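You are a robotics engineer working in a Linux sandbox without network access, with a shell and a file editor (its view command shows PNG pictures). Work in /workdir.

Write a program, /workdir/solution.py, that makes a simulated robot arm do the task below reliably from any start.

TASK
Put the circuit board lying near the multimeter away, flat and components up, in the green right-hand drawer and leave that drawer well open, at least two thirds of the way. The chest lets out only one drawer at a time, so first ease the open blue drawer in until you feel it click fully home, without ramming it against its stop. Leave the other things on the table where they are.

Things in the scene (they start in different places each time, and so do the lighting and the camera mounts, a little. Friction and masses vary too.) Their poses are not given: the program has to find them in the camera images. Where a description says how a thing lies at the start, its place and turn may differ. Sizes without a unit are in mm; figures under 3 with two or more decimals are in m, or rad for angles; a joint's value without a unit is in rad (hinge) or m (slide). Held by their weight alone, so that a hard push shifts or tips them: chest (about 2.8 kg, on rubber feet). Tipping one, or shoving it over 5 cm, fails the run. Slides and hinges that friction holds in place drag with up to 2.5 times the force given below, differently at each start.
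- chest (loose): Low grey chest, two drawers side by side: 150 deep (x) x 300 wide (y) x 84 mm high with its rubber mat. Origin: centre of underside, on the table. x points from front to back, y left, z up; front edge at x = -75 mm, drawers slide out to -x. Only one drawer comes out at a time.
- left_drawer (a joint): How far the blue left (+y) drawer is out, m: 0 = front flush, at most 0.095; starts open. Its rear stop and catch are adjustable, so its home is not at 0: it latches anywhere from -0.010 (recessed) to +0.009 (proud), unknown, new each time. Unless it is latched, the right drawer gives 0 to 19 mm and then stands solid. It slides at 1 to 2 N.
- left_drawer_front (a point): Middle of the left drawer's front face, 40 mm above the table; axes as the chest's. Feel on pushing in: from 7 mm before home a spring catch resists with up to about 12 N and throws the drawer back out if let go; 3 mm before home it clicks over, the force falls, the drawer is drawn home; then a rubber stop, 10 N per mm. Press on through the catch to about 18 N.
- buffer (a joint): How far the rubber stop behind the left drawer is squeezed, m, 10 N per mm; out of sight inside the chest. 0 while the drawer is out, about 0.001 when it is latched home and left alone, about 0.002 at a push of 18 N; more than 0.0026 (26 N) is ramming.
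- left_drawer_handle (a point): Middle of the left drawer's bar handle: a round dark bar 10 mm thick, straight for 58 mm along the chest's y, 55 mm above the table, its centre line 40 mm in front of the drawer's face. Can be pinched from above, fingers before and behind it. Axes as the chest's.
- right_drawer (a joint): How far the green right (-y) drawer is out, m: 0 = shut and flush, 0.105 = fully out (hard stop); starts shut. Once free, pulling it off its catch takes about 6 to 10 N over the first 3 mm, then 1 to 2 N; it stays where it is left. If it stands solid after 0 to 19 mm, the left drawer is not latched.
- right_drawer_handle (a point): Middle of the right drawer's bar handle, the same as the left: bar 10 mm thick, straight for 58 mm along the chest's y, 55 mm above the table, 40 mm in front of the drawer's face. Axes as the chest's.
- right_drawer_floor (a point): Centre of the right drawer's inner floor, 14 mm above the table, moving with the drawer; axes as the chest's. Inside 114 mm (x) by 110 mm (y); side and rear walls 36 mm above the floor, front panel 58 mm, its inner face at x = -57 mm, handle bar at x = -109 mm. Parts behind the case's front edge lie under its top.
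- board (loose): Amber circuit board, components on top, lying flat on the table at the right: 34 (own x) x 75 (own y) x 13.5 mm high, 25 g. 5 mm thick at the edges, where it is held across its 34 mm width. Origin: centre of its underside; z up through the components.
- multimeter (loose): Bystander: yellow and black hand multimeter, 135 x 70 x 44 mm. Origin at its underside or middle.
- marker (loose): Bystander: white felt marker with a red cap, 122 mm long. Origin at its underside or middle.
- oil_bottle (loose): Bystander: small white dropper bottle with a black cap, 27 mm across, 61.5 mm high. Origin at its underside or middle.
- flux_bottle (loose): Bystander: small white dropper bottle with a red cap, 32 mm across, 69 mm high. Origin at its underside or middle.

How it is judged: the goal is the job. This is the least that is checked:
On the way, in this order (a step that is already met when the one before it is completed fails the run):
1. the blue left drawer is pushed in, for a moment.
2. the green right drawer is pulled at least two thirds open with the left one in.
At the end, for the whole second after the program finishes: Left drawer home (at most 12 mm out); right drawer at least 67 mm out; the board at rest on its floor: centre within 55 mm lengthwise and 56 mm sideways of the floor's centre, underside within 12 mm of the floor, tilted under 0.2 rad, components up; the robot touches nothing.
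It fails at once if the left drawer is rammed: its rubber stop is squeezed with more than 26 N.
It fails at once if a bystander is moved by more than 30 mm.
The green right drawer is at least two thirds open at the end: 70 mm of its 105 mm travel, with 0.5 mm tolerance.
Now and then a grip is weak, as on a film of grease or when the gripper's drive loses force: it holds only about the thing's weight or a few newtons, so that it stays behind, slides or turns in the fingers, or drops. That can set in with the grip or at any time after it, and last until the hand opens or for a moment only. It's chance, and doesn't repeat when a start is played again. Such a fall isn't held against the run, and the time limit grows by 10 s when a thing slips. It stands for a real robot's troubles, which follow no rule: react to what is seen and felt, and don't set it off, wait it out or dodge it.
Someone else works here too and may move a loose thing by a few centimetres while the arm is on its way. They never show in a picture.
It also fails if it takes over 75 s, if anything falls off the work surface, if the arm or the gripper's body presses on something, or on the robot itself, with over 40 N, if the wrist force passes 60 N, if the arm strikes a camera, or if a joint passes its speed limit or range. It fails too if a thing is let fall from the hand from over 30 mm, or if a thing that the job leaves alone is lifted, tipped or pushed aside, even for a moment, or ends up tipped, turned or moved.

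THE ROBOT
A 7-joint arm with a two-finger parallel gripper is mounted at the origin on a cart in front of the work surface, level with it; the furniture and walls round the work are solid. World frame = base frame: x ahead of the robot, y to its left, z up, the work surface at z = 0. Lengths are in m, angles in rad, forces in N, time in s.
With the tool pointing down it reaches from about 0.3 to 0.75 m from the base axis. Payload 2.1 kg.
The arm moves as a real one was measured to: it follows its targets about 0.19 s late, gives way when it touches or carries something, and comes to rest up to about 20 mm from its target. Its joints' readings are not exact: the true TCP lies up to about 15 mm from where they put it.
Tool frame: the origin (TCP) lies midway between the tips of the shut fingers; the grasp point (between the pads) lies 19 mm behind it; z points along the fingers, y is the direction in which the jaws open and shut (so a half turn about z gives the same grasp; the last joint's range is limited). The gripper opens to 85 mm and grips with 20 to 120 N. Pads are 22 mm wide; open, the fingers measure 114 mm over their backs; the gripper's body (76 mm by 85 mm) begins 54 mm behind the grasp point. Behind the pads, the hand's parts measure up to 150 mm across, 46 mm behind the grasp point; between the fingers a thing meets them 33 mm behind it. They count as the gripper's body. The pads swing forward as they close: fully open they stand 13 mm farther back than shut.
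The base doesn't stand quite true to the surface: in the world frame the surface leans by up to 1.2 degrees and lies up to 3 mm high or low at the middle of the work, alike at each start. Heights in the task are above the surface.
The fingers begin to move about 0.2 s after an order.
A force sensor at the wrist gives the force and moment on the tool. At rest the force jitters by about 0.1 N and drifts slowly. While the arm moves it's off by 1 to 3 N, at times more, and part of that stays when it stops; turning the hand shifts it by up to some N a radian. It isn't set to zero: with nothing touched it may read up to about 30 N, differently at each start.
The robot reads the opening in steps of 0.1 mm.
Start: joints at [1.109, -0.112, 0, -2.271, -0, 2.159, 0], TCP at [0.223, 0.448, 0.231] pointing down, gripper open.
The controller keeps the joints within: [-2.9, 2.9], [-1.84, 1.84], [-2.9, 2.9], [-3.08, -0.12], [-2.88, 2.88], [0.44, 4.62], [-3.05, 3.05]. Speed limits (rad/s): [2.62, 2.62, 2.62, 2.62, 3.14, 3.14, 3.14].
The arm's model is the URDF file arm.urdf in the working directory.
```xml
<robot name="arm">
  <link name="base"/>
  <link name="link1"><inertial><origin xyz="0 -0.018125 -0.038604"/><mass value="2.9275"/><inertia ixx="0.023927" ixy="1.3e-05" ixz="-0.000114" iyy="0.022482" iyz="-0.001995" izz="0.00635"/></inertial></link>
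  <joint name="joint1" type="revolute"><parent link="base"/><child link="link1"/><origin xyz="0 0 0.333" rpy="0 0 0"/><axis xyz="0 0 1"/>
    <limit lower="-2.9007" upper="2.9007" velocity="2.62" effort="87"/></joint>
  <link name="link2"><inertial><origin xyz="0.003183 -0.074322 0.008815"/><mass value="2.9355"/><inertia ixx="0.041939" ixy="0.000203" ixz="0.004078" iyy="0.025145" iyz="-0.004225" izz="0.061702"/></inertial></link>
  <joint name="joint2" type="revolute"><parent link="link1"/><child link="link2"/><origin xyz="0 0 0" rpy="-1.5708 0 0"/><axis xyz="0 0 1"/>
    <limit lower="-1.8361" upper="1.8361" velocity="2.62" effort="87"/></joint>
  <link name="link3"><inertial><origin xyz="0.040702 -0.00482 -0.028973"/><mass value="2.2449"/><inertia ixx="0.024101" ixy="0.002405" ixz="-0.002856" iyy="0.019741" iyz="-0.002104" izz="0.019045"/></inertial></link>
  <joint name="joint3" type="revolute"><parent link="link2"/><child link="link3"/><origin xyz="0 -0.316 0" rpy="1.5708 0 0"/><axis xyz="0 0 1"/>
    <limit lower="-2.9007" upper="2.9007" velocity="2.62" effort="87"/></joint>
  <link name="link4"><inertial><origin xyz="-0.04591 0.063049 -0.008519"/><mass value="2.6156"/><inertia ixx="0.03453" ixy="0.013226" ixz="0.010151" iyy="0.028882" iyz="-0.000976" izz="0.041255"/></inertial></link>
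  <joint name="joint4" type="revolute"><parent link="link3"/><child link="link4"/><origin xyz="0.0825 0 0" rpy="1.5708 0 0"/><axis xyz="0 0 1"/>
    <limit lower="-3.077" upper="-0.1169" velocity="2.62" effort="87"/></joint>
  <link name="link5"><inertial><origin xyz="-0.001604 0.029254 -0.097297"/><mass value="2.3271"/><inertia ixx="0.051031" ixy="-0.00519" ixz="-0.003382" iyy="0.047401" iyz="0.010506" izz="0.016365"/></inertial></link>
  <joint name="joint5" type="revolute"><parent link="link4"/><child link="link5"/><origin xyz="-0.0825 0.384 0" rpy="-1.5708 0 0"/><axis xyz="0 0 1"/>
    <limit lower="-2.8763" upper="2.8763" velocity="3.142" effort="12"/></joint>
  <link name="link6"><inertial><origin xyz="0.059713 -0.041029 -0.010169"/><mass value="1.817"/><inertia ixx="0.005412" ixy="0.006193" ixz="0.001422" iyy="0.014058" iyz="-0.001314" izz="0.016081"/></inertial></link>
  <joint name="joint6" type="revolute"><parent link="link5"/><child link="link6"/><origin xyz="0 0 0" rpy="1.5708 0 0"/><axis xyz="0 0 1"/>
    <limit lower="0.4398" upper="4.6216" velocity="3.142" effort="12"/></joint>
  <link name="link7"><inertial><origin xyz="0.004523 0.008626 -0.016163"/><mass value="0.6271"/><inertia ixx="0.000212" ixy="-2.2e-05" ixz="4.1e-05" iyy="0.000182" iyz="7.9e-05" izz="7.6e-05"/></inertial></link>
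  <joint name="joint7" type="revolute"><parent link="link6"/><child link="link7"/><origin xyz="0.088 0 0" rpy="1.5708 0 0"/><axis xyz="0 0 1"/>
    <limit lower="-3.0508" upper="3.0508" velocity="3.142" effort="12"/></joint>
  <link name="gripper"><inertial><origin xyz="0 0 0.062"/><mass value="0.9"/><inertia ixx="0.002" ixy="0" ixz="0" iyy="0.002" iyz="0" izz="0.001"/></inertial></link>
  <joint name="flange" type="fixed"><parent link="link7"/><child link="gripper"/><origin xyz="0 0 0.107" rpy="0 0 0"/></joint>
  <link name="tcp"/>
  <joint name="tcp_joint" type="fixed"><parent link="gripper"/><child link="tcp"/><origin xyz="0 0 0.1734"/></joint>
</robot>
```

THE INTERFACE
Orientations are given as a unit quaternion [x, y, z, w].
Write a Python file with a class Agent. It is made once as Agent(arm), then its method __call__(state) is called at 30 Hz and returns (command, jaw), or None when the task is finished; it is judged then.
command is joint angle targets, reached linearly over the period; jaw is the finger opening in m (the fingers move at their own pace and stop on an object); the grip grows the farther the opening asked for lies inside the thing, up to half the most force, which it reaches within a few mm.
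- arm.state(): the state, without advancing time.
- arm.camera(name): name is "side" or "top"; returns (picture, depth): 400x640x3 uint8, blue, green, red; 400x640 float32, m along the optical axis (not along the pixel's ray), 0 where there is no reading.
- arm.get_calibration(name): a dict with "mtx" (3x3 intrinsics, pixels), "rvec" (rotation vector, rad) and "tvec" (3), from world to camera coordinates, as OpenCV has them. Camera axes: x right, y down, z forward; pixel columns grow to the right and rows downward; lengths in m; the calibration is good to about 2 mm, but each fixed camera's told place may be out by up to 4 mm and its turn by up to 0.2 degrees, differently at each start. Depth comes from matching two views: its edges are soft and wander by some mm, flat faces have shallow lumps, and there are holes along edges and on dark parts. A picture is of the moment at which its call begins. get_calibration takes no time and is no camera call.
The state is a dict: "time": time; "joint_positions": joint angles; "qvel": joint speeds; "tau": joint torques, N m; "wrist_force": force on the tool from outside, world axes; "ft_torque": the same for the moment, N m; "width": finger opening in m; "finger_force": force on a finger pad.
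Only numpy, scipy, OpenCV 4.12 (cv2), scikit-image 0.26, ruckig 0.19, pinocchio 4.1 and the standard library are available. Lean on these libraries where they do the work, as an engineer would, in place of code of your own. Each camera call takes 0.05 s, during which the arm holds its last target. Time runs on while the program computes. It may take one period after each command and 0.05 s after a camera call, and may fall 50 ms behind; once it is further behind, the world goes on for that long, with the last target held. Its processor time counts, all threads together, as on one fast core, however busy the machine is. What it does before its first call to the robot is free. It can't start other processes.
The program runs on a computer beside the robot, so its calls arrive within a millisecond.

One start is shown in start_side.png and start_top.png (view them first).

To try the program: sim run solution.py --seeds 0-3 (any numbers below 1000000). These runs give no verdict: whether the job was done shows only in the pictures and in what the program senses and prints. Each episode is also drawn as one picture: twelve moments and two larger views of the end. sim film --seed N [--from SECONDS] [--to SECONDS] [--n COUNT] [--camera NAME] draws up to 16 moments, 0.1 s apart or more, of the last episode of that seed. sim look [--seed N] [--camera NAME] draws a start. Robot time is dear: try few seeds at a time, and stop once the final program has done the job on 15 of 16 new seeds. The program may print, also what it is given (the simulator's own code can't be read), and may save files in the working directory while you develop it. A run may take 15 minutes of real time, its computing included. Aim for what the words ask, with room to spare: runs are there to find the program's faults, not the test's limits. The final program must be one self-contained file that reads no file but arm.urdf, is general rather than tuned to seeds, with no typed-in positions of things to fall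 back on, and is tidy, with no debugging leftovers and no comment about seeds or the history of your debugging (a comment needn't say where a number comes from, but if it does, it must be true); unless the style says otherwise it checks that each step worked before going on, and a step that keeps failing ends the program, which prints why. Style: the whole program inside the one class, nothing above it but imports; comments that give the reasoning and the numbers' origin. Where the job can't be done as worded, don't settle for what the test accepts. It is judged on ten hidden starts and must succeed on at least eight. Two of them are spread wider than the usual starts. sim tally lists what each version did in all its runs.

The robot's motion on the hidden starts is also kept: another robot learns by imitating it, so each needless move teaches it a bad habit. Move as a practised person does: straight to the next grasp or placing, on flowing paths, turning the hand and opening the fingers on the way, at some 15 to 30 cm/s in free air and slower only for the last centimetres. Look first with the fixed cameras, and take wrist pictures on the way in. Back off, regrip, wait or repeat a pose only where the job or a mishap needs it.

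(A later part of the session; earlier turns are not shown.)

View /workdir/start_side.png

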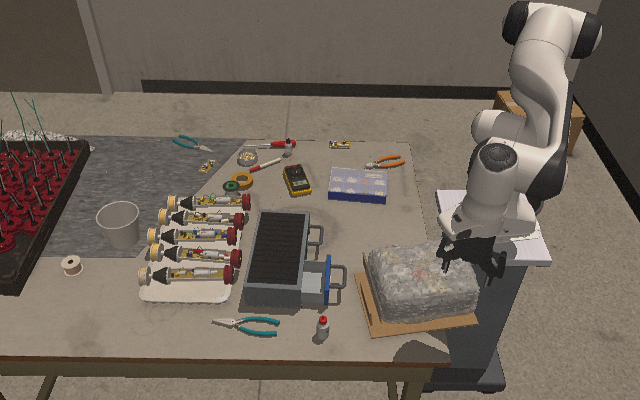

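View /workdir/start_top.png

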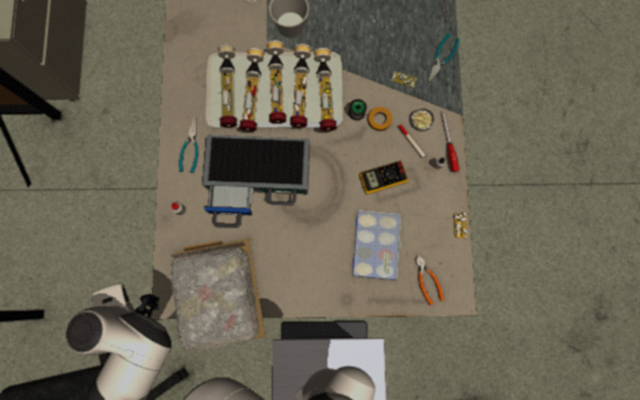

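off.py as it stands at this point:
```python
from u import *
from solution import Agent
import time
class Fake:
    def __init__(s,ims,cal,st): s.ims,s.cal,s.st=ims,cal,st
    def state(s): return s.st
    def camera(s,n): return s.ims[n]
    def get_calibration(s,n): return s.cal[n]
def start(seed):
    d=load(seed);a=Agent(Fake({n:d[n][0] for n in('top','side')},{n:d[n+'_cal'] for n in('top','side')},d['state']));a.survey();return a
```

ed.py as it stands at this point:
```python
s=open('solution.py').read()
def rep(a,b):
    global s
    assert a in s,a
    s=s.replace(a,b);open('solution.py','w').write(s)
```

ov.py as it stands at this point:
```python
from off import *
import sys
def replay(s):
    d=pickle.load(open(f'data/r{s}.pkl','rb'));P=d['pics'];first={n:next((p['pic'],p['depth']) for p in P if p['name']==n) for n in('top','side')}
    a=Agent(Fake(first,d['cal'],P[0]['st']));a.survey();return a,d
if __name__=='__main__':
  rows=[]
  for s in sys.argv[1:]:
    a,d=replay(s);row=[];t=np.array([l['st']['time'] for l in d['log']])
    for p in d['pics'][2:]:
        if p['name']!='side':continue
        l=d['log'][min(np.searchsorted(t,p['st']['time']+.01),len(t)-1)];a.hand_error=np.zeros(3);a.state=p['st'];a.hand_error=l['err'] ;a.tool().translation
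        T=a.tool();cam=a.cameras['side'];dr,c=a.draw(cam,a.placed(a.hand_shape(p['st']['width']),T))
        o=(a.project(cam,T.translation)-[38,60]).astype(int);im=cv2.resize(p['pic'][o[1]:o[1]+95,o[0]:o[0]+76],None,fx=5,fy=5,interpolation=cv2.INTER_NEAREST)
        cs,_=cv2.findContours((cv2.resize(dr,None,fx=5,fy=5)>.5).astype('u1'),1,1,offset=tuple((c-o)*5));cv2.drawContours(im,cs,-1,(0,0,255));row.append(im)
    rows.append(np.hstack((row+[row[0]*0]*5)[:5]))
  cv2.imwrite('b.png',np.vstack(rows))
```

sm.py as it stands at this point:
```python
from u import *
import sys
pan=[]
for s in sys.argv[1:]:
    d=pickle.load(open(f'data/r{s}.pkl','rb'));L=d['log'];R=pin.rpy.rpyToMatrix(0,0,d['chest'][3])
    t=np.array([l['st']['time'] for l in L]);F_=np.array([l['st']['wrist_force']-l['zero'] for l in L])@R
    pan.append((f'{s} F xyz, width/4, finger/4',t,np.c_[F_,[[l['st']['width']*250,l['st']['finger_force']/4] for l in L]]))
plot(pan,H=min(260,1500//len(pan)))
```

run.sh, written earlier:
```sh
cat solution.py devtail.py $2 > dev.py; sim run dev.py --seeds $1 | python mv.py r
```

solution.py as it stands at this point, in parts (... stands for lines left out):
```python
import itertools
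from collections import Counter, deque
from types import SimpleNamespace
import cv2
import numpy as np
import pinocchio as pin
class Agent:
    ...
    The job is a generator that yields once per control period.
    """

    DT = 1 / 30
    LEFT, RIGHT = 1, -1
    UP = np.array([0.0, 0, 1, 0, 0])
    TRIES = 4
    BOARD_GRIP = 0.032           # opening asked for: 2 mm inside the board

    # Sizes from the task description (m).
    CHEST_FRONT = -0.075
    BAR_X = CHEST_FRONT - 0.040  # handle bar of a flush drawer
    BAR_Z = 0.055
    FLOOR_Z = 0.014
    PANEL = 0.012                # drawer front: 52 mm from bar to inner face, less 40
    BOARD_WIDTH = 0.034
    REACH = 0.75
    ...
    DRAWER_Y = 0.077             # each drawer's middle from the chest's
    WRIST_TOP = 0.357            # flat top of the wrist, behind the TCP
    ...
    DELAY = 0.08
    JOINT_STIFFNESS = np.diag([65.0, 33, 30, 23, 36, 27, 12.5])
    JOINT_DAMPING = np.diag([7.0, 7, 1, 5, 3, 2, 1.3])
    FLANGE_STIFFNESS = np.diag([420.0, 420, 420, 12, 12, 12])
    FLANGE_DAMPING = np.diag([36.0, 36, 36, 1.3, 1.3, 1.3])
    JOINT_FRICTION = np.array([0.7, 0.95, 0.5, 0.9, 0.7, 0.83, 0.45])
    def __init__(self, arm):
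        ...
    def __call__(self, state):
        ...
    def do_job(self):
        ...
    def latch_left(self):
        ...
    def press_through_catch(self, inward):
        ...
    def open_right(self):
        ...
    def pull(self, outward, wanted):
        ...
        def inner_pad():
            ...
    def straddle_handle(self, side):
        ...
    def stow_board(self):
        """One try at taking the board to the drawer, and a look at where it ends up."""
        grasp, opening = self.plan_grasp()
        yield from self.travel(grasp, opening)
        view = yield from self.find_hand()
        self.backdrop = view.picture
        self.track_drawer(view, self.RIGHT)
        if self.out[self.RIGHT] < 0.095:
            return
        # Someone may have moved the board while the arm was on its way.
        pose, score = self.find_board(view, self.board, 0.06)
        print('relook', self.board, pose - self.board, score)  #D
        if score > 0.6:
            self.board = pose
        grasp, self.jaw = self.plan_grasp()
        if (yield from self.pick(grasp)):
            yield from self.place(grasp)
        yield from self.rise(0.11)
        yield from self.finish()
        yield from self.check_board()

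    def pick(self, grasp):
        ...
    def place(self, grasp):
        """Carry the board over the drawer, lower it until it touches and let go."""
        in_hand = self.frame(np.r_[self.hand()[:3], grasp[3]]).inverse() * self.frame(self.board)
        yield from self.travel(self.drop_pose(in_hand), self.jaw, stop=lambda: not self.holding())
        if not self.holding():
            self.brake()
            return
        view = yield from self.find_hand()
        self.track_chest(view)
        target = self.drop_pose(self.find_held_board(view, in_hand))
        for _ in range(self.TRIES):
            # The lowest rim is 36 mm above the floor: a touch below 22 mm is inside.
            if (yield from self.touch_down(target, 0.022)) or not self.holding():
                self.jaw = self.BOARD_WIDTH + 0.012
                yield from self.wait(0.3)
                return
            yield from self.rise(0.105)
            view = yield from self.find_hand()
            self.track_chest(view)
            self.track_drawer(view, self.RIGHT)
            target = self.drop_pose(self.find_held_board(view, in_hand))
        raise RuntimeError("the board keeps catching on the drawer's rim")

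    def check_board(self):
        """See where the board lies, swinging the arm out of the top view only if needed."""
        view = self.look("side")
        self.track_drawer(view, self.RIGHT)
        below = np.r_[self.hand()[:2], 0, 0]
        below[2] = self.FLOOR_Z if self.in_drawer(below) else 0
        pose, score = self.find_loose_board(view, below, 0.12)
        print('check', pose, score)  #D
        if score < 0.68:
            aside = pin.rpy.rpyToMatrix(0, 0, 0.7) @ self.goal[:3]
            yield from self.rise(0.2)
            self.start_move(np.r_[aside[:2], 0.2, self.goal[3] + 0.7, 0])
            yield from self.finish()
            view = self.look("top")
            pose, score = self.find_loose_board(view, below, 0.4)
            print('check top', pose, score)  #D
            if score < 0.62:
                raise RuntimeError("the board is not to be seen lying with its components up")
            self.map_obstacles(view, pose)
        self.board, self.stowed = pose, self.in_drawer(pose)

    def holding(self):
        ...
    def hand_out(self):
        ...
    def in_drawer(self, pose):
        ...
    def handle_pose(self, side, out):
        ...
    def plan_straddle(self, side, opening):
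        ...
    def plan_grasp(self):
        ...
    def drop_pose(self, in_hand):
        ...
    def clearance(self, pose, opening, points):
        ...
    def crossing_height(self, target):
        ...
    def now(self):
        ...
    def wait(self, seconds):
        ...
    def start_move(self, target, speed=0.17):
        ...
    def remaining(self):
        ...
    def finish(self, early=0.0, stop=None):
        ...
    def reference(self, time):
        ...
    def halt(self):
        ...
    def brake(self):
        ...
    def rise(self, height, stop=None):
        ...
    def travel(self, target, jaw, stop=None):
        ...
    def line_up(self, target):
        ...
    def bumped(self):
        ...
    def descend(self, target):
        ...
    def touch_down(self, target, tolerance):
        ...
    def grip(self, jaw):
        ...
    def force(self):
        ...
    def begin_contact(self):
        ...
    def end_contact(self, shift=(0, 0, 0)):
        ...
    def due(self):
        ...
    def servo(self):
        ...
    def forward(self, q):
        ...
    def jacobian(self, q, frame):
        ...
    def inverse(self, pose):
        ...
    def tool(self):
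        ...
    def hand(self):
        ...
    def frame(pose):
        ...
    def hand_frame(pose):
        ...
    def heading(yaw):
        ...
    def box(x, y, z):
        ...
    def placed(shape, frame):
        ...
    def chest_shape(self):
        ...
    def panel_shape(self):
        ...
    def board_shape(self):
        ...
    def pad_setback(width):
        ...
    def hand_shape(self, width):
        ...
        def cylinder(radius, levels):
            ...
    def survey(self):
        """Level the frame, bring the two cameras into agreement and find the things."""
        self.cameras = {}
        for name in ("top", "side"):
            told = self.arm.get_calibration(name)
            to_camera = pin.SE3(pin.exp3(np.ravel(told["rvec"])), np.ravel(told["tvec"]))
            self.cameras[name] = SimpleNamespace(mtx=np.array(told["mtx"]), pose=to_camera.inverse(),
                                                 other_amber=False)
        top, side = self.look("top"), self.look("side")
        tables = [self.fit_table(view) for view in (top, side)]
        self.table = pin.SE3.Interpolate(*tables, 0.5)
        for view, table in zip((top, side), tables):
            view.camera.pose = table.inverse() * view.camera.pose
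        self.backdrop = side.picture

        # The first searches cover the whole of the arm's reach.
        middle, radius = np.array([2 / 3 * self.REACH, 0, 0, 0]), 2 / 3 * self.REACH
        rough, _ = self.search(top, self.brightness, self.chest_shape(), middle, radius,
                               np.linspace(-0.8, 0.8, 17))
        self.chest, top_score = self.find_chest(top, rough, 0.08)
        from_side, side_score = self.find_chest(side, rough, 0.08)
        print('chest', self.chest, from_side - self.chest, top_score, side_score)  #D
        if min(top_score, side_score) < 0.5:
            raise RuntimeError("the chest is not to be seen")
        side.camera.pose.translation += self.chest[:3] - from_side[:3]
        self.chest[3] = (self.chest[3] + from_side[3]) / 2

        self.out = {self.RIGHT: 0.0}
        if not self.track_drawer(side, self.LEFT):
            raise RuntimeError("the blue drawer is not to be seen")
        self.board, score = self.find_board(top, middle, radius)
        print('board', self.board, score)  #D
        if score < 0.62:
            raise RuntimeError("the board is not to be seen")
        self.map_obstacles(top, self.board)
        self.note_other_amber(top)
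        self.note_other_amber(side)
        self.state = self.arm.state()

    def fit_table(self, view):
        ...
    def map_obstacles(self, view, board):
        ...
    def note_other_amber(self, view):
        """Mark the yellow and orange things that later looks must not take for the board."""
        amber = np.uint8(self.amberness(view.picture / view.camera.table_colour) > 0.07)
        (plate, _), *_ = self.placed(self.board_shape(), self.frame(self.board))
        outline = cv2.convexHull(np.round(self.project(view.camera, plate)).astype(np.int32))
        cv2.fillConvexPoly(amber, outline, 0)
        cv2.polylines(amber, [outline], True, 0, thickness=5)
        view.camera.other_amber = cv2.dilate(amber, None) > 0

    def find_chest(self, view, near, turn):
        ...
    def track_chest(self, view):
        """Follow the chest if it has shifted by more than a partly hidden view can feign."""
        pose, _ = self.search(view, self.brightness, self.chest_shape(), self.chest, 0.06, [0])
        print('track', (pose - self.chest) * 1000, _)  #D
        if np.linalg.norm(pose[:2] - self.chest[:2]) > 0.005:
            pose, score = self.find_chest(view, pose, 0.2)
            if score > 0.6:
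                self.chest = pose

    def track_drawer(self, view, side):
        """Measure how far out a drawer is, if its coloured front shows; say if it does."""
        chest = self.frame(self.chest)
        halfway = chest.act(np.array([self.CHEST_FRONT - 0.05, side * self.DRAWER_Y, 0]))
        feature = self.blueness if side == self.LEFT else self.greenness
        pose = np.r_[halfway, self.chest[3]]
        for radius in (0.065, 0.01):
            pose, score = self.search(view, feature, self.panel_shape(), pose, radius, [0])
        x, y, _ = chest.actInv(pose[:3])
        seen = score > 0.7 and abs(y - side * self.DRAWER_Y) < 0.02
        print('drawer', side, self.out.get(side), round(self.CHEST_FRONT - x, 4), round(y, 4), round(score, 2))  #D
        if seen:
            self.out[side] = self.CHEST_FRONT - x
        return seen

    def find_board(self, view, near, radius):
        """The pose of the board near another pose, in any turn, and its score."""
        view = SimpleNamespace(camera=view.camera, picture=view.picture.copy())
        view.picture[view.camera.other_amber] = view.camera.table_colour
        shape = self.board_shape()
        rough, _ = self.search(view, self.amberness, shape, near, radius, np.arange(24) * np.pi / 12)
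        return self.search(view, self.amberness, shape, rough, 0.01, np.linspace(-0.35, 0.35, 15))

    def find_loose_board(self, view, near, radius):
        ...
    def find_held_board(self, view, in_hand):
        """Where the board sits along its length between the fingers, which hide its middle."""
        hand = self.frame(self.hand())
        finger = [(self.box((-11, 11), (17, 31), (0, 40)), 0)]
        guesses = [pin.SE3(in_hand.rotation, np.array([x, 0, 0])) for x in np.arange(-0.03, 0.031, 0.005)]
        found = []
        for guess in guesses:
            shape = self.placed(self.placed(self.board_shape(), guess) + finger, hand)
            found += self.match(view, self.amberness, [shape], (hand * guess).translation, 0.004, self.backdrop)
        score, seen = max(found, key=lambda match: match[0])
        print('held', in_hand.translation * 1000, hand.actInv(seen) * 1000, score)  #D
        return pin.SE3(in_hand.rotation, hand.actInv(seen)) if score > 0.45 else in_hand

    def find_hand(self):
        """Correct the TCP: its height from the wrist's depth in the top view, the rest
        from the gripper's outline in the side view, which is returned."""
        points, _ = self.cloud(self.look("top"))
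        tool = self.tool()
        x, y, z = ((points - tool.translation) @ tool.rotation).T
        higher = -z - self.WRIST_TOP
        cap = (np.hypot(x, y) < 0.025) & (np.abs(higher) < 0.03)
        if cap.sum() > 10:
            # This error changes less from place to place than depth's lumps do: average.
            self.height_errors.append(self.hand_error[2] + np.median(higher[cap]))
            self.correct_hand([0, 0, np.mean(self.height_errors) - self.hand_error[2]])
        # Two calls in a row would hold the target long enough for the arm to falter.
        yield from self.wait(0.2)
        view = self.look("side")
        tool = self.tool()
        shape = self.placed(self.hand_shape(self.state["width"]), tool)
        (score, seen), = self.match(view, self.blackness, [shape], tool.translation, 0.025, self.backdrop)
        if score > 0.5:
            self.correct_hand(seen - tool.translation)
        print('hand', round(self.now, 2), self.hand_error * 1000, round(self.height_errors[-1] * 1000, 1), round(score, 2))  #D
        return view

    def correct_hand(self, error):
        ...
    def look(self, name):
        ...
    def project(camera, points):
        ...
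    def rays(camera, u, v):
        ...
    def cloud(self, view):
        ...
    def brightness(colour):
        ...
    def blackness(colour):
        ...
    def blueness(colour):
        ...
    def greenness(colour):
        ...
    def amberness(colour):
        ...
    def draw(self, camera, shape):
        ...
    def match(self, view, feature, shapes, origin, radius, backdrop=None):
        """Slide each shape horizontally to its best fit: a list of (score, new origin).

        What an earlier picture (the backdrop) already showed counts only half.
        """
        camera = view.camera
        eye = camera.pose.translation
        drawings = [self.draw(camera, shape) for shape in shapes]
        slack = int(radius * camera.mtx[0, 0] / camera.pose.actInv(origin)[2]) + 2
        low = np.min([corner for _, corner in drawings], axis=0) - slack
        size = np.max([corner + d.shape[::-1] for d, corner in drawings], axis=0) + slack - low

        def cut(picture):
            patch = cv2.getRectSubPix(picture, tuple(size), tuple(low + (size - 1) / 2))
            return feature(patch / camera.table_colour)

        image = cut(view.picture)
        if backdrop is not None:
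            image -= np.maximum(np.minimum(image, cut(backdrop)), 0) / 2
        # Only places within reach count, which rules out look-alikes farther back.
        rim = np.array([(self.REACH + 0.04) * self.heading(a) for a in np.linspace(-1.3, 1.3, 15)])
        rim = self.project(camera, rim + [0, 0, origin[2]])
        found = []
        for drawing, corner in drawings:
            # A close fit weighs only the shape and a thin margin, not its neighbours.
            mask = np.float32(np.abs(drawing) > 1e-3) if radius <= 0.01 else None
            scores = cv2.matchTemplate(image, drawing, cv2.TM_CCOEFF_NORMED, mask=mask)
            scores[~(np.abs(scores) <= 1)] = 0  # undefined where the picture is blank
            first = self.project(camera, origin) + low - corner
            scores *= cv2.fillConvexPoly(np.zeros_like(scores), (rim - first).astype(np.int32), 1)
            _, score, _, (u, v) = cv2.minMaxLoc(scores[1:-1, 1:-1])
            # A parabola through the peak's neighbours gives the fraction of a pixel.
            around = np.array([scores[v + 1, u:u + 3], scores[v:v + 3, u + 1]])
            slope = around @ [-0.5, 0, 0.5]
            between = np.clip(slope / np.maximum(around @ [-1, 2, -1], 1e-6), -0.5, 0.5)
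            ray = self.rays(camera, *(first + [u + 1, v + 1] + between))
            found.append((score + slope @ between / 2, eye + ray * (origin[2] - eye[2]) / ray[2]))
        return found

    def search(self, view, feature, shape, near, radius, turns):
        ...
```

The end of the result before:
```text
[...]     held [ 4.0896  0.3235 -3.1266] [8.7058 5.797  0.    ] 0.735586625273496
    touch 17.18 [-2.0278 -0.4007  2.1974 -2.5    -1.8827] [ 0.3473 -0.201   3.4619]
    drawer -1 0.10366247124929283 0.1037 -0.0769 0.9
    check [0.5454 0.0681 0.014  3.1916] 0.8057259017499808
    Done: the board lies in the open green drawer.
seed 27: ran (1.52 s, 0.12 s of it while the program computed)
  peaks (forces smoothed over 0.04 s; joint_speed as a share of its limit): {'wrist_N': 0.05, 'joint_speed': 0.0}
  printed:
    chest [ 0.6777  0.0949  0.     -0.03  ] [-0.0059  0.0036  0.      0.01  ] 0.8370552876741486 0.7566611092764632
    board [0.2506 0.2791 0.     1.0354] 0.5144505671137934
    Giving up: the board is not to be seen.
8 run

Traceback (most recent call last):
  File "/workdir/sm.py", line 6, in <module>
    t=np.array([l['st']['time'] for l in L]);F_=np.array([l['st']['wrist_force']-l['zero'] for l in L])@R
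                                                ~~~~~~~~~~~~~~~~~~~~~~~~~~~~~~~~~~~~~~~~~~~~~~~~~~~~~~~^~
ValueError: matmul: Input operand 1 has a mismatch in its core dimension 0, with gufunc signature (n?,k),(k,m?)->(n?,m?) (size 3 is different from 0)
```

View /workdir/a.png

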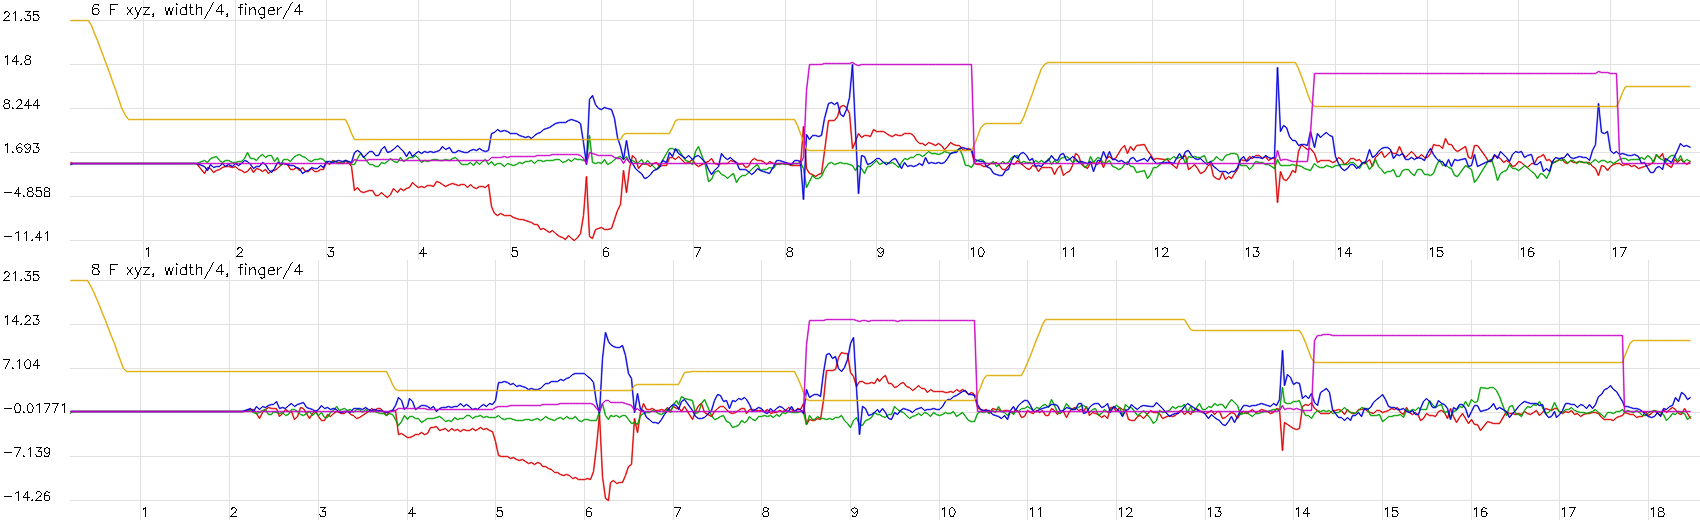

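```bash
cd /workdir; python - <<'E'
from off import *
d=pickle.load(open('data/r27.pkl','rb'));P=d['pics']
a=Agent(Fake({p['name']:(p['pic'],p['depth']) for p in P},d['cal'],P[0]['st']))
try:a.survey()
except RuntimeError:pass
rows=[]
for p in P:
    f=a.amberness(p['pic']/a.cameras[p['name']].table_colour);f=cv2.cvtColor(((f+.05)/.3*255).astype('u1'),8)
    rows.append(np.hstack([p['pic'][50:320,140:520],f[50:320,140:520]]))
cv2.imwrite('b.png',cv2.resize(np.vstack(rows),None,fx=2.4,fy=2.4))
for s in(6,8,20,21,22,23,24,25,26):
    L=pickle.load(open(f'data/r{s}.pkl','rb'))['log'];i=next(i for i,l in enumerate(L) if 'pick/grip' in l['ph'])
    g=lambda k,a,b:np.mean([l['st'][k] for l in L[i+a:i+b]],0);R=fk(L[i]['st']['joint_positions']).rotation
    F_=(g('wrist_force',1,6)-g('wrist_force',-6,-1))@R;T=(g('ft_torque',1,6)-g('ft_torque',-6,-1))@R
    print(s,L[i]['hand'][3].round(2),F_,T,'drift in tool',((L[i+13]['hand']-L[i]['hand'])[:3]@R*1e3).round(1))
E
```

View /workdir/b.png

```text
chest [ 0.678  0.095  0.    -0.03 ] [-0.006  0.004  0.     0.01 ] 0.8370552876741486 0.7566611092764632
drawer 1 None 0.0558 0.0775 0.93
board [0.251 0.279 0.    1.035] 0.5144505671137934
6 1.31 [-0.746 -2.531 -3.765] [ 0.534 -0.17   0.016] drift in tool [ 0.6  6.4 -4.4]
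8 1.27 [ 0.375 -2.739 -3.926] [ 0.682  0.172 -0.031] drift in tool [-0.1  4.7 -3.1]
20 -0.16 [-2.599 -0.792 -4.717] [ 0.067 -0.772  0.071] drift in tool [ 1.1 11.4 -4.4]
21 -0.0 [-3.646 -1.382 -5.466] [ 0.312 -0.964  0.07 ] drift in tool [ 1.9  8.3 -4.3]
22 -1.05 [-3.307  1.583 -5.533] [-0.662 -0.986  0.107] drift in tool [ 4.4  6.8 -4.7]
23 1.88 [ 3.551 -2.093 -6.204] [0.81  0.912 0.099] drift in tool [-4.9 -1.1 -4.8]
24 -0.69 [-1.919  1.306 -4.343] [-0.421 -0.619  0.071] drift in tool [ 4.4  7.8 -4.6]
25 -0.53 [-4.498 -0.395 -6.248] [-0.098 -1.197  0.119] drift in tool [ 1.9 11.5 -4.5]
26 1.73 [ 1.111 -3.01  -4.342] [0.843 0.35  0.028] drift in tool [-4.4  0.2 -4.8]
```

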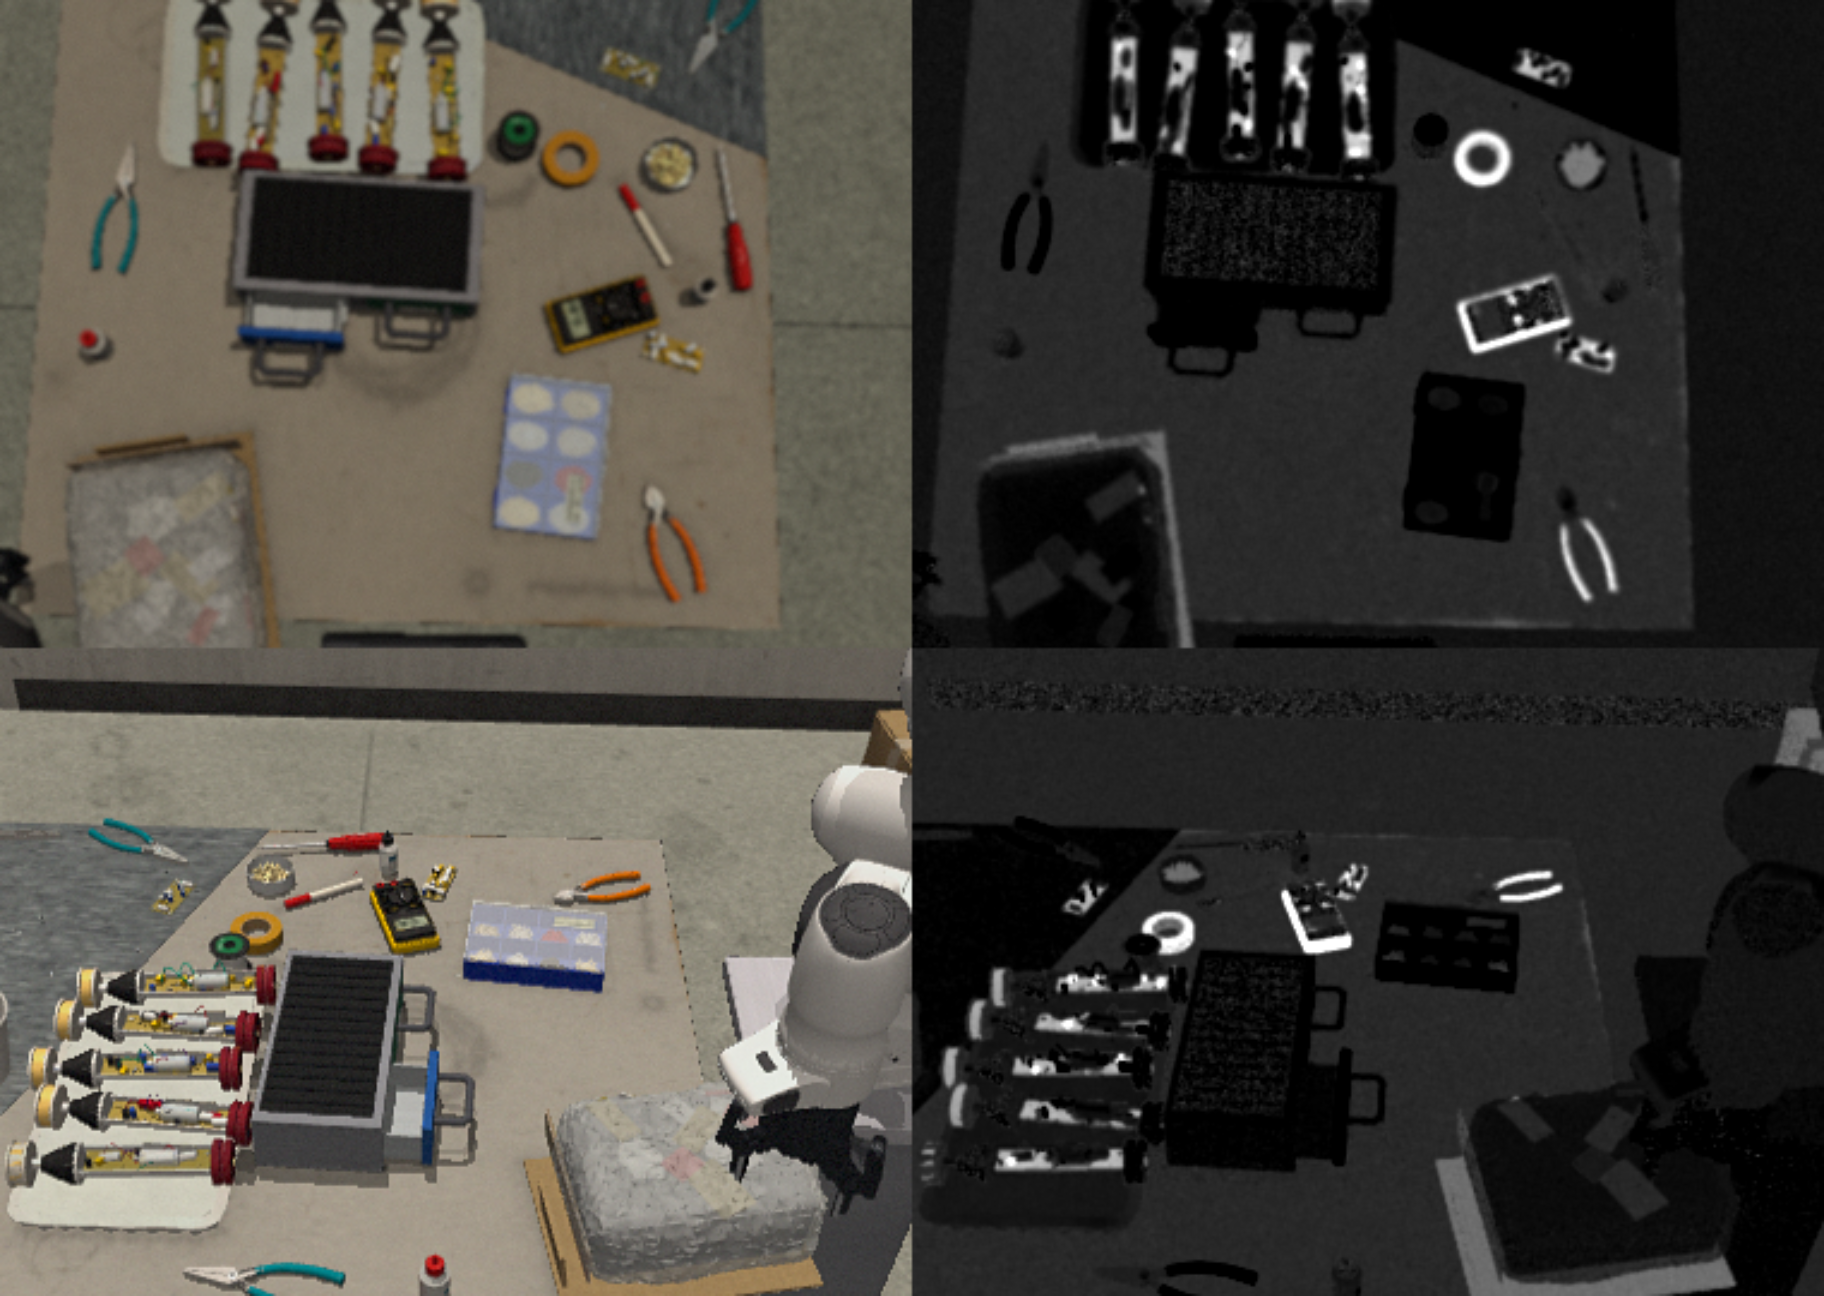

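```bash
cd /workdir; python - <<'E'
from ed import rep
rep('''            # A close fit weighs only the shape and a thin margin, not its neighbours.
            mask = np.float32(np.abs(drawing) > 1e-3) if radius <= 0.01 else None
''','''            # The board may all but touch the yellow multimeter: weigh only a thin margin.
            mask = np.float32(np.abs(drawing) > 1e-3) if feature is self.amberness else None
''')
rep('''        self.board, score = self.find_board(top, middle, radius)
''','''        v, u = np.indices(top.depth.shape)
        heights = top.camera.pose.translation[2] + self.rays(top.camera, u, v)[..., 2] * top.depth
        top.camera.not_board = cv2.medianBlur(np.uint8(np.abs(heights) > 0.025), 5) > 0
        self.board, score = self.find_board(top, middle, radius)
''')
rep("camera.other_amber","camera.not_board");rep("other_amber=False","not_board=None")
E
cat > bt.py <<'E'
from ov import *
for s in range(28):
    t0=time.process_time();a=start(s) if s<20 else replay(s)[0];t=time.process_time();p,sc=a.find_board(a.look('side'),a.board+[.02,.02,0,.13],.06);t1=time.process_time();fs=[]
    for n,r in(('side',.06),('side',.12),('top',.5)):
        v=a.look(n);v.picture=v.picture.copy();cv2.circle(v.picture,tuple(a.project(v.camera,a.board[:3]).astype(int)),15,v.camera.table_colour.tolist(),-1);fs.append(a.find_board(v,a.board,r)[1])
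    print('==',s,round(t-t0,2),round(t1-t,3),a.board,p-a.board,round(sc,2),'worst coarse',np.array([a.search(a.look(n),a.amberness,a.board_shape(),a.board,.02,[-.13,.13])[1] for n in('top','side')]),'false',np.array(fs))
E
python bt.py | grep ==
```

```text
== 0 0.79 0.124 [ 0.51  -0.319  0.     4.089] [-0.    -0.005  0.     6.301] 0.76 worst coarse [0.833 0.688] false [0.531 0.461 0.569]
== 1 0.74 0.112 [ 0.436 -0.32  -0.     1.259] [-0.001 -0.004  0.     0.08 ] 0.83 worst coarse [0.814 0.777] false [0.545 0.527 0.568]
== 2 0.74 0.106 [ 0.461 -0.298  0.     3.715] [ 0.001 -0.003  0.     6.251] 0.78 worst coarse [0.82  0.723] false [0.406 0.514 0.556]
== 3 0.77 0.127 [ 0.519 -0.355  0.     1.783] [-0.002 -0.002  0.     6.251] 0.83 worst coarse [0.816 0.799] false [0.411 0.515 0.585]
== 4 0.77 0.109 [ 0.545 -0.349  0.     0.   ] [ 0.001 -0.004  0.     6.251] 0.87 worst coarse [0.82  0.846] false [0.585 0.585 0.543]
== 5 0.76 0.112 [ 0.393 -0.366  0.     6.021] [ 0.001 -0.002  0.     6.251] 0.87 worst coarse [0.809 0.844] false [0.517 0.526 0.486]
== 6 0.73 0.127 [ 0.66  -0.153  0.     0.947] [-0.003 -0.004  0.     6.201] 0.88 worst coarse [0.765 0.747] false [0.363 0.532 0.5  ]
== 7 0.76 0.112 [ 0.426 -0.379  0.     5.498] [-0.    -0.001  0.    -0.02 ] 0.88 worst coarse [0.8   0.828] false [0.556 0.528 0.553]
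== 8 0.74 0.111 [ 0.587 -0.346  0.     1.259] [-0.001 -0.004  0.     0.03 ] 0.84 worst coarse [0.802 0.782] false [0.572 0.572 0.443]
== 9 0.72 0.111 [ 0.598 -0.241  0.     2.618] [ 0.002 -0.     0.     0.03 ] 0.84 worst coarse [0.826 0.787] false [0.58 0.58 0.48]
== 10 0.74 0.124 [ 0.558 -0.303  0.     0.835] [ 0.    -0.001  0.     6.251] 0.84 worst coarse [0.841 0.812] false [0.545 0.31  0.583]
== 11 0.75 0.107 [ 0.466 -0.331  0.     4.812] [ 0.001 -0.007  0.     0.03 ] 0.77 worst coarse [0.808 0.712] false [0.513 0.484 0.565]
== 12 0.78 0.119 [ 0.554 -0.287  0.     4.239] [ 0.002 -0.002  0.     0.08 ] 0.79 worst coarse [0.846 0.733] false [0.518 0.598 0.464]
== 13 0.76 0.118 [ 0.504 -0.286  0.     2.618] [0.002 0.001 0.    6.251] 0.73 worst coarse [0.81  0.704] false [0.46  0.322 0.581]
== 14 0.77 0.112 [ 0.524 -0.276  0.     0.735] [-0.002 -0.003  0.     6.251] 0.85 worst coarse [0.819 0.819] false [0.415 0.477 0.569]
== 15 0.77 0.118 [ 0.514 -0.326  0.     1.783] [-0.002 -0.002  0.     6.251] 0.86 worst coarse [0.823 0.811] false [0.527 0.597 0.525]
== 16 0.74 0.111 [ 0.472 -0.333  0.     4.401] [-0.001 -0.002  0.    -0.02 ] 0.77 worst coarse [0.812 0.696] false [0.52  0.515 0.493]
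== 17 0.75 0.111 [ 0.473 -0.387  0.     0.312] [-0.    -0.004  0.     6.151] 0.84 worst coarse [0.827 0.835] false [0.552 0.54  0.394]
== 18 0.74 0.113 [ 0.471 -0.341  0.     4.924] [ 0.001 -0.003  0.     0.03 ] 0.8 worst coarse [0.83  0.745] false [0.551 0.527 0.58 ]
== 19 0.75 0.119 [ 0.579 -0.199  0.     2.468] [-0.    -0.004  0.     6.201] 0.83 worst coarse [0.812 0.789] false [0.561 0.502 0.477]
== 20 0.76 0.118 [ 0.527 -0.333  0.     2.93 ] [-0.002 -0.004  0.     6.251] 0.81 worst coarse [0.81  0.779] false [0.539 0.52  0.555]
== 21 0.76 0.114 [ 0.544 -0.3    0.     3.092] [ 0.    -0.002  0.     0.03 ] 0.84 worst coarse [0.809 0.785] false [0.6   0.642 0.551]
== 22 0.75 0.105 [ 0.477 -0.366  0.     2.144] [-0.001 -0.009  0.     6.251] 0.87 worst coarse [0.804 0.827] false [0.55  0.551 0.485]
== 23 0.72 0.111 [ 0.492 -0.307  0.     1.883] [ 0.003 -0.004  0.     6.251] 0.83 worst coarse [0.803 0.8  ] false [0.539 0.505 0.582]
== 24 0.73 0.109 [ 0.55  -0.324  0.     5.598] [0.001 0.002 0.    0.03 ] 0.84 worst coarse [0.803 0.793] false [0.556 0.601 0.461]
== 25 0.77 0.118 [ 0.472 -0.332  0.     5.76 ] [-0.004 -0.005  0.    -0.02 ] 0.83 worst coarse [0.806 0.773] false [0.548 0.548 0.563]
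== 26 0.74 0.107 [ 0.539 -0.33   0.     4.924] [ 0.001 -0.001  0.    -0.02 ] 0.78 worst coarse [0.824 0.701] false [0.544 0.544 0.549]
== 27 0.76 0.114 [ 0.555 -0.304  0.     4.451] [-0.002 -0.004  0.     6.201] 0.81 worst coarse [0.78  0.772] false [0.587 0.569 0.457]
```

```bash
cd /workdir; python - <<'E'
from ed import rep
rep('''        rough, _ = self.search(view, self.amberness, shape, near, radius, np.arange(24) * np.pi / 12)
        return self.search(view, self.amberness, shape, rough, 0.01, np.linspace(-0.35, 0.35, 15))
''','''        # The turn it last had comes first, as trying them all would hold up the arm.
        for turns in ([0], np.arange(24) * np.pi / 12):
            rough, _ = self.search(view, self.amberness, shape, near, radius, turns)
            pose, score = self.search(view, self.amberness, shape, rough, 0.01, np.linspace(-0.25, 0.25, 11))
            if score > 0.72 and abs(pose[3] - rough[3]) < 0.22:
                break
        return pose, score
''')
rep("        if score > 0.6:\n            self.board = pose","        if score > self.BOARD_SEEN:\n            self.board = pose")
rep("score < 0.68","score < self.BOARD_SEEN");rep("score < 0.62","score < self.BOARD_SEEN")
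rep("    BOARD_GRIP =","    BOARD_SEEN = 0.66            # measured scores: the board over 0.7, all else under 0.65\n    BOARD_GRIP =")
rep("        hand = self.frame(self.hand())\n        finger","        hand = self.frame(view.hand)\n        finger")
rep("#D\n        return view","#D\n        view.hand = self.hand()\n        yield  # a fresh target before the caller spends more time on the picture\n        return view")
rep("            self.out[side] = self.CHEST_FRONT - x\n","            self.out[side] = min(self.CHEST_FRONT - x, 0.105)\n")
E
cat > inj_drop.py <<'E'

Logged = Agent
class Agent(Logged):
    plan=['rise','carry','descent']; t0=None; until=-1
    def __call__(s, st):
        r=super().__call__(st)
        if r is None: return r
        ph=s.log[-1]['ph']
        if s.plan and s.now>s.until+1.5:
            key,delay={'rise':('place/travel/rise',0),'carry':('place/travel/finish',.55),'descent':('place/touch_down',0.15)}[s.plan[0]]
            if key in ph:
                s.t0=s.t0 or s.now
                if s.now>=s.t0+delay: print('INJECT',s.plan[0],s.now); s.plan=s.plan[1:]; s.t0=None; s.until=s.now+.2
        return (r[0],.037) if s.now<s.until else r
E
cat > inj_lock.py <<'E'

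Logged = Agent
class Agent(Logged):
    first=True
    def press_through_catch(s, inward):
        if s.first:
            s.first=False; s.load=3*inward; yield from s.wait(.8); return True
        return (yield from super().press_through_catch(inward))
E
sh run.sh 21,27 inj_drop.py | grep -v -E 'straddle|drawer|track|click|home|hand'; sh run.sh 8 inj_lock.py; python sm.py 21 27 8
```

View /workdir/a.png

```text
seed 21: ran (29.14 s, 1.11 s of it while the program computed)
  peaks (forces smoothed over 0.04 s; joint_speed as a share of its limit): {'wrist_N': 23.26, 'joint_speed': 0.59}
  printed:
    chest [ 0.6277  0.0941  0.     -0.05  ] [-0.0089 -0.0066  0.      0.    ] 0.9058069048121196 0.8447759205922165
    board [ 0.5438 -0.2996  0.      3.0916] 0.869677331945182
    grasp (0.012999999999999998, array([ 0.5438, -0.2996,  0.    , -0.05  ,  0.    ]), 0.06)
    relook [ 0.5438 -0.2996  0.      3.0916] [-0.0001 -0.0026  0.      0.    ] 0.8357923926407264
    grasp (0.012999999999999998, array([ 0.5438, -0.3021,  0.    , -0.05  ,  0.    ]), 0.06)
    touch 14.38 [ 1.0125  1.3184  1.7059 -6.056   1.2736] [-2.2703  0.3989  9.5289]
    grip [ 0.0031 -0.0067  0.0007 -0.0117 -0.009 ] 0.032718000000000004 33.08998570796177
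    INJECT rise 14.875
    level 0
    check [ 0.5455 -0.2968  0.      3.1416] 0.8368809746091302
    grasp (0.012999999999999998, array([ 0.5455, -0.2968,  0.    ,  0.    ,  0.    ]), 0.06)
    relook [ 0.5455 -0.2968  0.      3.1416] [-0.     -0.0001  0.      0.    ] 0.8393055844330896
    grasp (0.012999999999999998, array([ 0.5454, -0.297 ,  0.    ,  0.    ,  0.    ]), 0.06)
    touch 17.28 [ 1.1546 -0.6407  0.9717  2.2219  1.2778] [-7.5636  4.4253 14.4518]
    grip [ 0.0042 -0.0075  0.0001 -0.0034 -0.0066] 0.032718000000000004 32.89837439049734
    INJECT carry 18.7167
    level 0.0018671794365916535
    check [ 0.4213 -0.0385  0.      1.5708] 0.666806746038466
    grasp (0.012999999999999998, array([ 0.4213, -0.0385,  0.    ,  1.5708,  0.    ]), 0.06)
    relook [ 0.4213 -0.0385  0.      1.5708] [-0.0004  0.      0.     -0.05  ] 0.6761330177996182
    grasp (0.012999999999999998, array([ 0.4209, -0.0385,  0.    ,  1.5208,  0.    ]), 0.06)
    touch 21.22 [-1.0465  1.8001 69.4137  4.2235  0.3071] [-13.1585   3.4861  46.1451]
    level 0.0028012001698201113
    check [ 0.4327 -0.0388  0.      1.5208] 0.6716075464299703
    grasp (0.012999999999999998, array([ 0.4327, -0.0388,  0.    ,  1.5208,  0.    ]), 0.06)
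    relook [ 0.4327 -0.0388  0.      1.5208] [-0.0129  0.0012  0.      0.    ] 0.6861136749791438
    grasp (0.012999999999999998, array([ 0.4198, -0.0376,  0.    ,  1.5208,  0.    ]), 0.06)
    touch 25.0 [ 1.6371 -4.1885 67.7214  1.0098 -1.3355] [-5.4828  1.4097 28.8632]
    level 0
    check [ 0.432  -0.0385  0.      1.5208] 0.6733030026085532
seed 27: ran (23.77 s, 1.32 s of it while the program computed)
  peaks (forces smoothed over 0.04 s; joint_speed as a share of its limit): {'wrist_N': 15.66, 'joint_speed': 0.59}; upsets: ['board was moved 32 mm at 12.0 s']
  printed:
    chest [ 0.6777  0.0949  0.     -0.03  ] [-0.0059  0.0036  0.      0.01  ] 0.8370552876741486 0.7566611092764632
    board [ 0.555  -0.3038  0.      4.4506] 0.8018732609093386
    grasp (np.float64(0.010382936907079823), array([ 0.555 , -0.3038,  0.    ,  1.309 ,  0.    ]), 0.06)
    relook [ 0.555  -0.3038  0.      4.4506] [-0.029   0.0136  0.     -0.05  ] 0.7522355786406898
    grasp (0.012999999999999998, array([ 0.526 , -0.2902,  0.    ,  1.259 ,  0.    ]), 0.06)
    touch 14.22 [ 1.2637  2.0445 -0.0837 -8.734  -0.9113] [-1.4821  1.1642  8.5224]
    grip [ 0.0074  0.     -0.0008 -0.003  -0.0158] 0.032718000000000004 34.81947336731537
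    INJECT rise 14.7167
    level 0
    check [ 0.5298 -0.2912  0.      4.3506] 0.7363600980673314
    grasp (0.012999999999999998, array([ 0.5298, -0.2912,  0.    ,  1.209 ,  0.    ]), 0.06)
    relook [ 0.5298 -0.2912  0.      4.3506] [-0.0002  0.0001  0.      0.05  ] 0.7322230848015827
    grasp (0.012999999999999998, array([ 0.5296, -0.2911,  0.    ,  1.259 ,  0.    ]), 0.06)
    touch 17.12 [ 1.1868 -0.8826  0.822  -2.5794 -0.2808] [-4.821   3.4654 17.8171]
    grip [ 0.0072 -0.0034  0.0002 -0.0005 -0.0149] 0.032718000000000004 34.859989719843725
    INJECT carry 18.55
    level 0
    check [ 0.4745 -0.04    0.      1.5708] 0.5858145902549502
    level 0.024616412406078154
    check top [0.4343 0.2511 0.0246 1.5708] 0.5247774301049746
    Giving up: the board is not to be seen lying with its components up.
seed 21 drawn, picture: /workdir/pics/film_42_21.png
seed 27 drawn, picture: /workdir/pics/film_42_27.png
2 run

seed 8: ran (26.95 s, 0.7 s of it while the program computed)
  peaks (forces smoothed over 0.04 s; joint_speed as a share of its limit): {'wrist_N': 14.95, 'joint_speed': 0.49}; upsets: ['board was moved 16 mm at 18.8 s']
  printed:
    chest [0.6417 0.0757 0.     0.06  ] [ 0.0011 -0.0049  0.      0.01  ] 0.903395972116081 0.8697415272381069
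    drawer 1 None 0.0529 0.0742 0.86
    board [ 0.5866 -0.3456  0.      1.259 ] 0.873082723380348
    straddle [0.0577 0.0666 0.07  ]
    hand 2.67 [-10.8344   0.9874  -2.7576] -2.8 0.89
    track [ 0.2082 -0.0596  0.      0.    ] 0.8717971937195448
    drawer 1 0.052900617978819994 0.0527 0.0742 0.89
    straddle [0.0577 0.0666 0.07  ]
    hand 6.31 [-9.5208  4.5238 -1.2636] 0.2 0.76
    track [ 0.6546 -0.2382  0.      0.    ] 0.7526619003871657
    LOCKED {-1: np.float64(0.02281826684272839), 1: np.float64(0.014129766504694465)}
    straddle [0.0037]
    hand 10.28 [-8.8252  2.3883 -1.2175] -1.1 0.7
    track [-8.6787 -1.1256  0.      0.    ] 0.7490700905905011
    drawer 1 0.014129766504694465 0.0171 0.0721 0.86
    straddle [0.004]
    click True 0.0013932891868962127 -0.0046699870067818255 0.8664146414759649 [ 20.654    0.7232 -11.5972] 0.014
    home -0.008563158901525036 [-10.8532   0.2687  10.0601] 0.044022798545042596
    hand 14.34 [-9.2164  4.5602 -0.8939] 0.1 0.72
    track [ 0.7035 -0.1594  0.      0.    ] 0.7440313636007836
    grasp (0.010899999999999998, array([ 0.5845, -0.3522,  0.    ,  1.259 ,  0.    ]), 0.06)
    hand 19.38 [-3.7217  9.1617 -0.567 ] 0.7 0.85
    drawer -1 0.10105332904845536 0.1033 -0.0822 0.8
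    relook [ 0.5866 -0.3456  0.      1.259 ] [0.0071 0.0084 0.     0.    ] 0.7709580061247712
    grasp (np.float64(0.00604592104920501), array([ 0.5895, -0.3505,  0.    ,  1.259 ,  0.    ]), 0.06)
    touch 20.73 [ 0.3902  0.1842  1.2631  6.0104 -0.285 ] [-6.532   3.429  10.1303]
    grip [ 0.006  -0.0021  0.0005  0.0073 -0.014 ] 0.032718000000000004 36.95044217311079
    hand 23.27 [-7.2954 -0.887  -0.6487] -1.1 0.75
    track [0.5651 0.008  0.     0.    ] 0.8466560973361078
    held [14.1971  6.3801 -0.5398] [15.9255  7.3883  0.    ] 0.7542675260565557
    touch 24.49 [ 0.8737 -0.591  -0.377  -0.7154 -1.6082] [-1.8207  0.6968  5.7831]
    drawer -1 0.1032618011475885 0.1014 -0.0813 0.81
    level 0.018628979087323534
    check [ 0.5183 -0.0063  0.014   0.    ] 0.7628202485988841
    Done: the board lies in the open green drawer.
seed 8 drawn, picture: /workdir/pics/film_43_8.png
1 run
```

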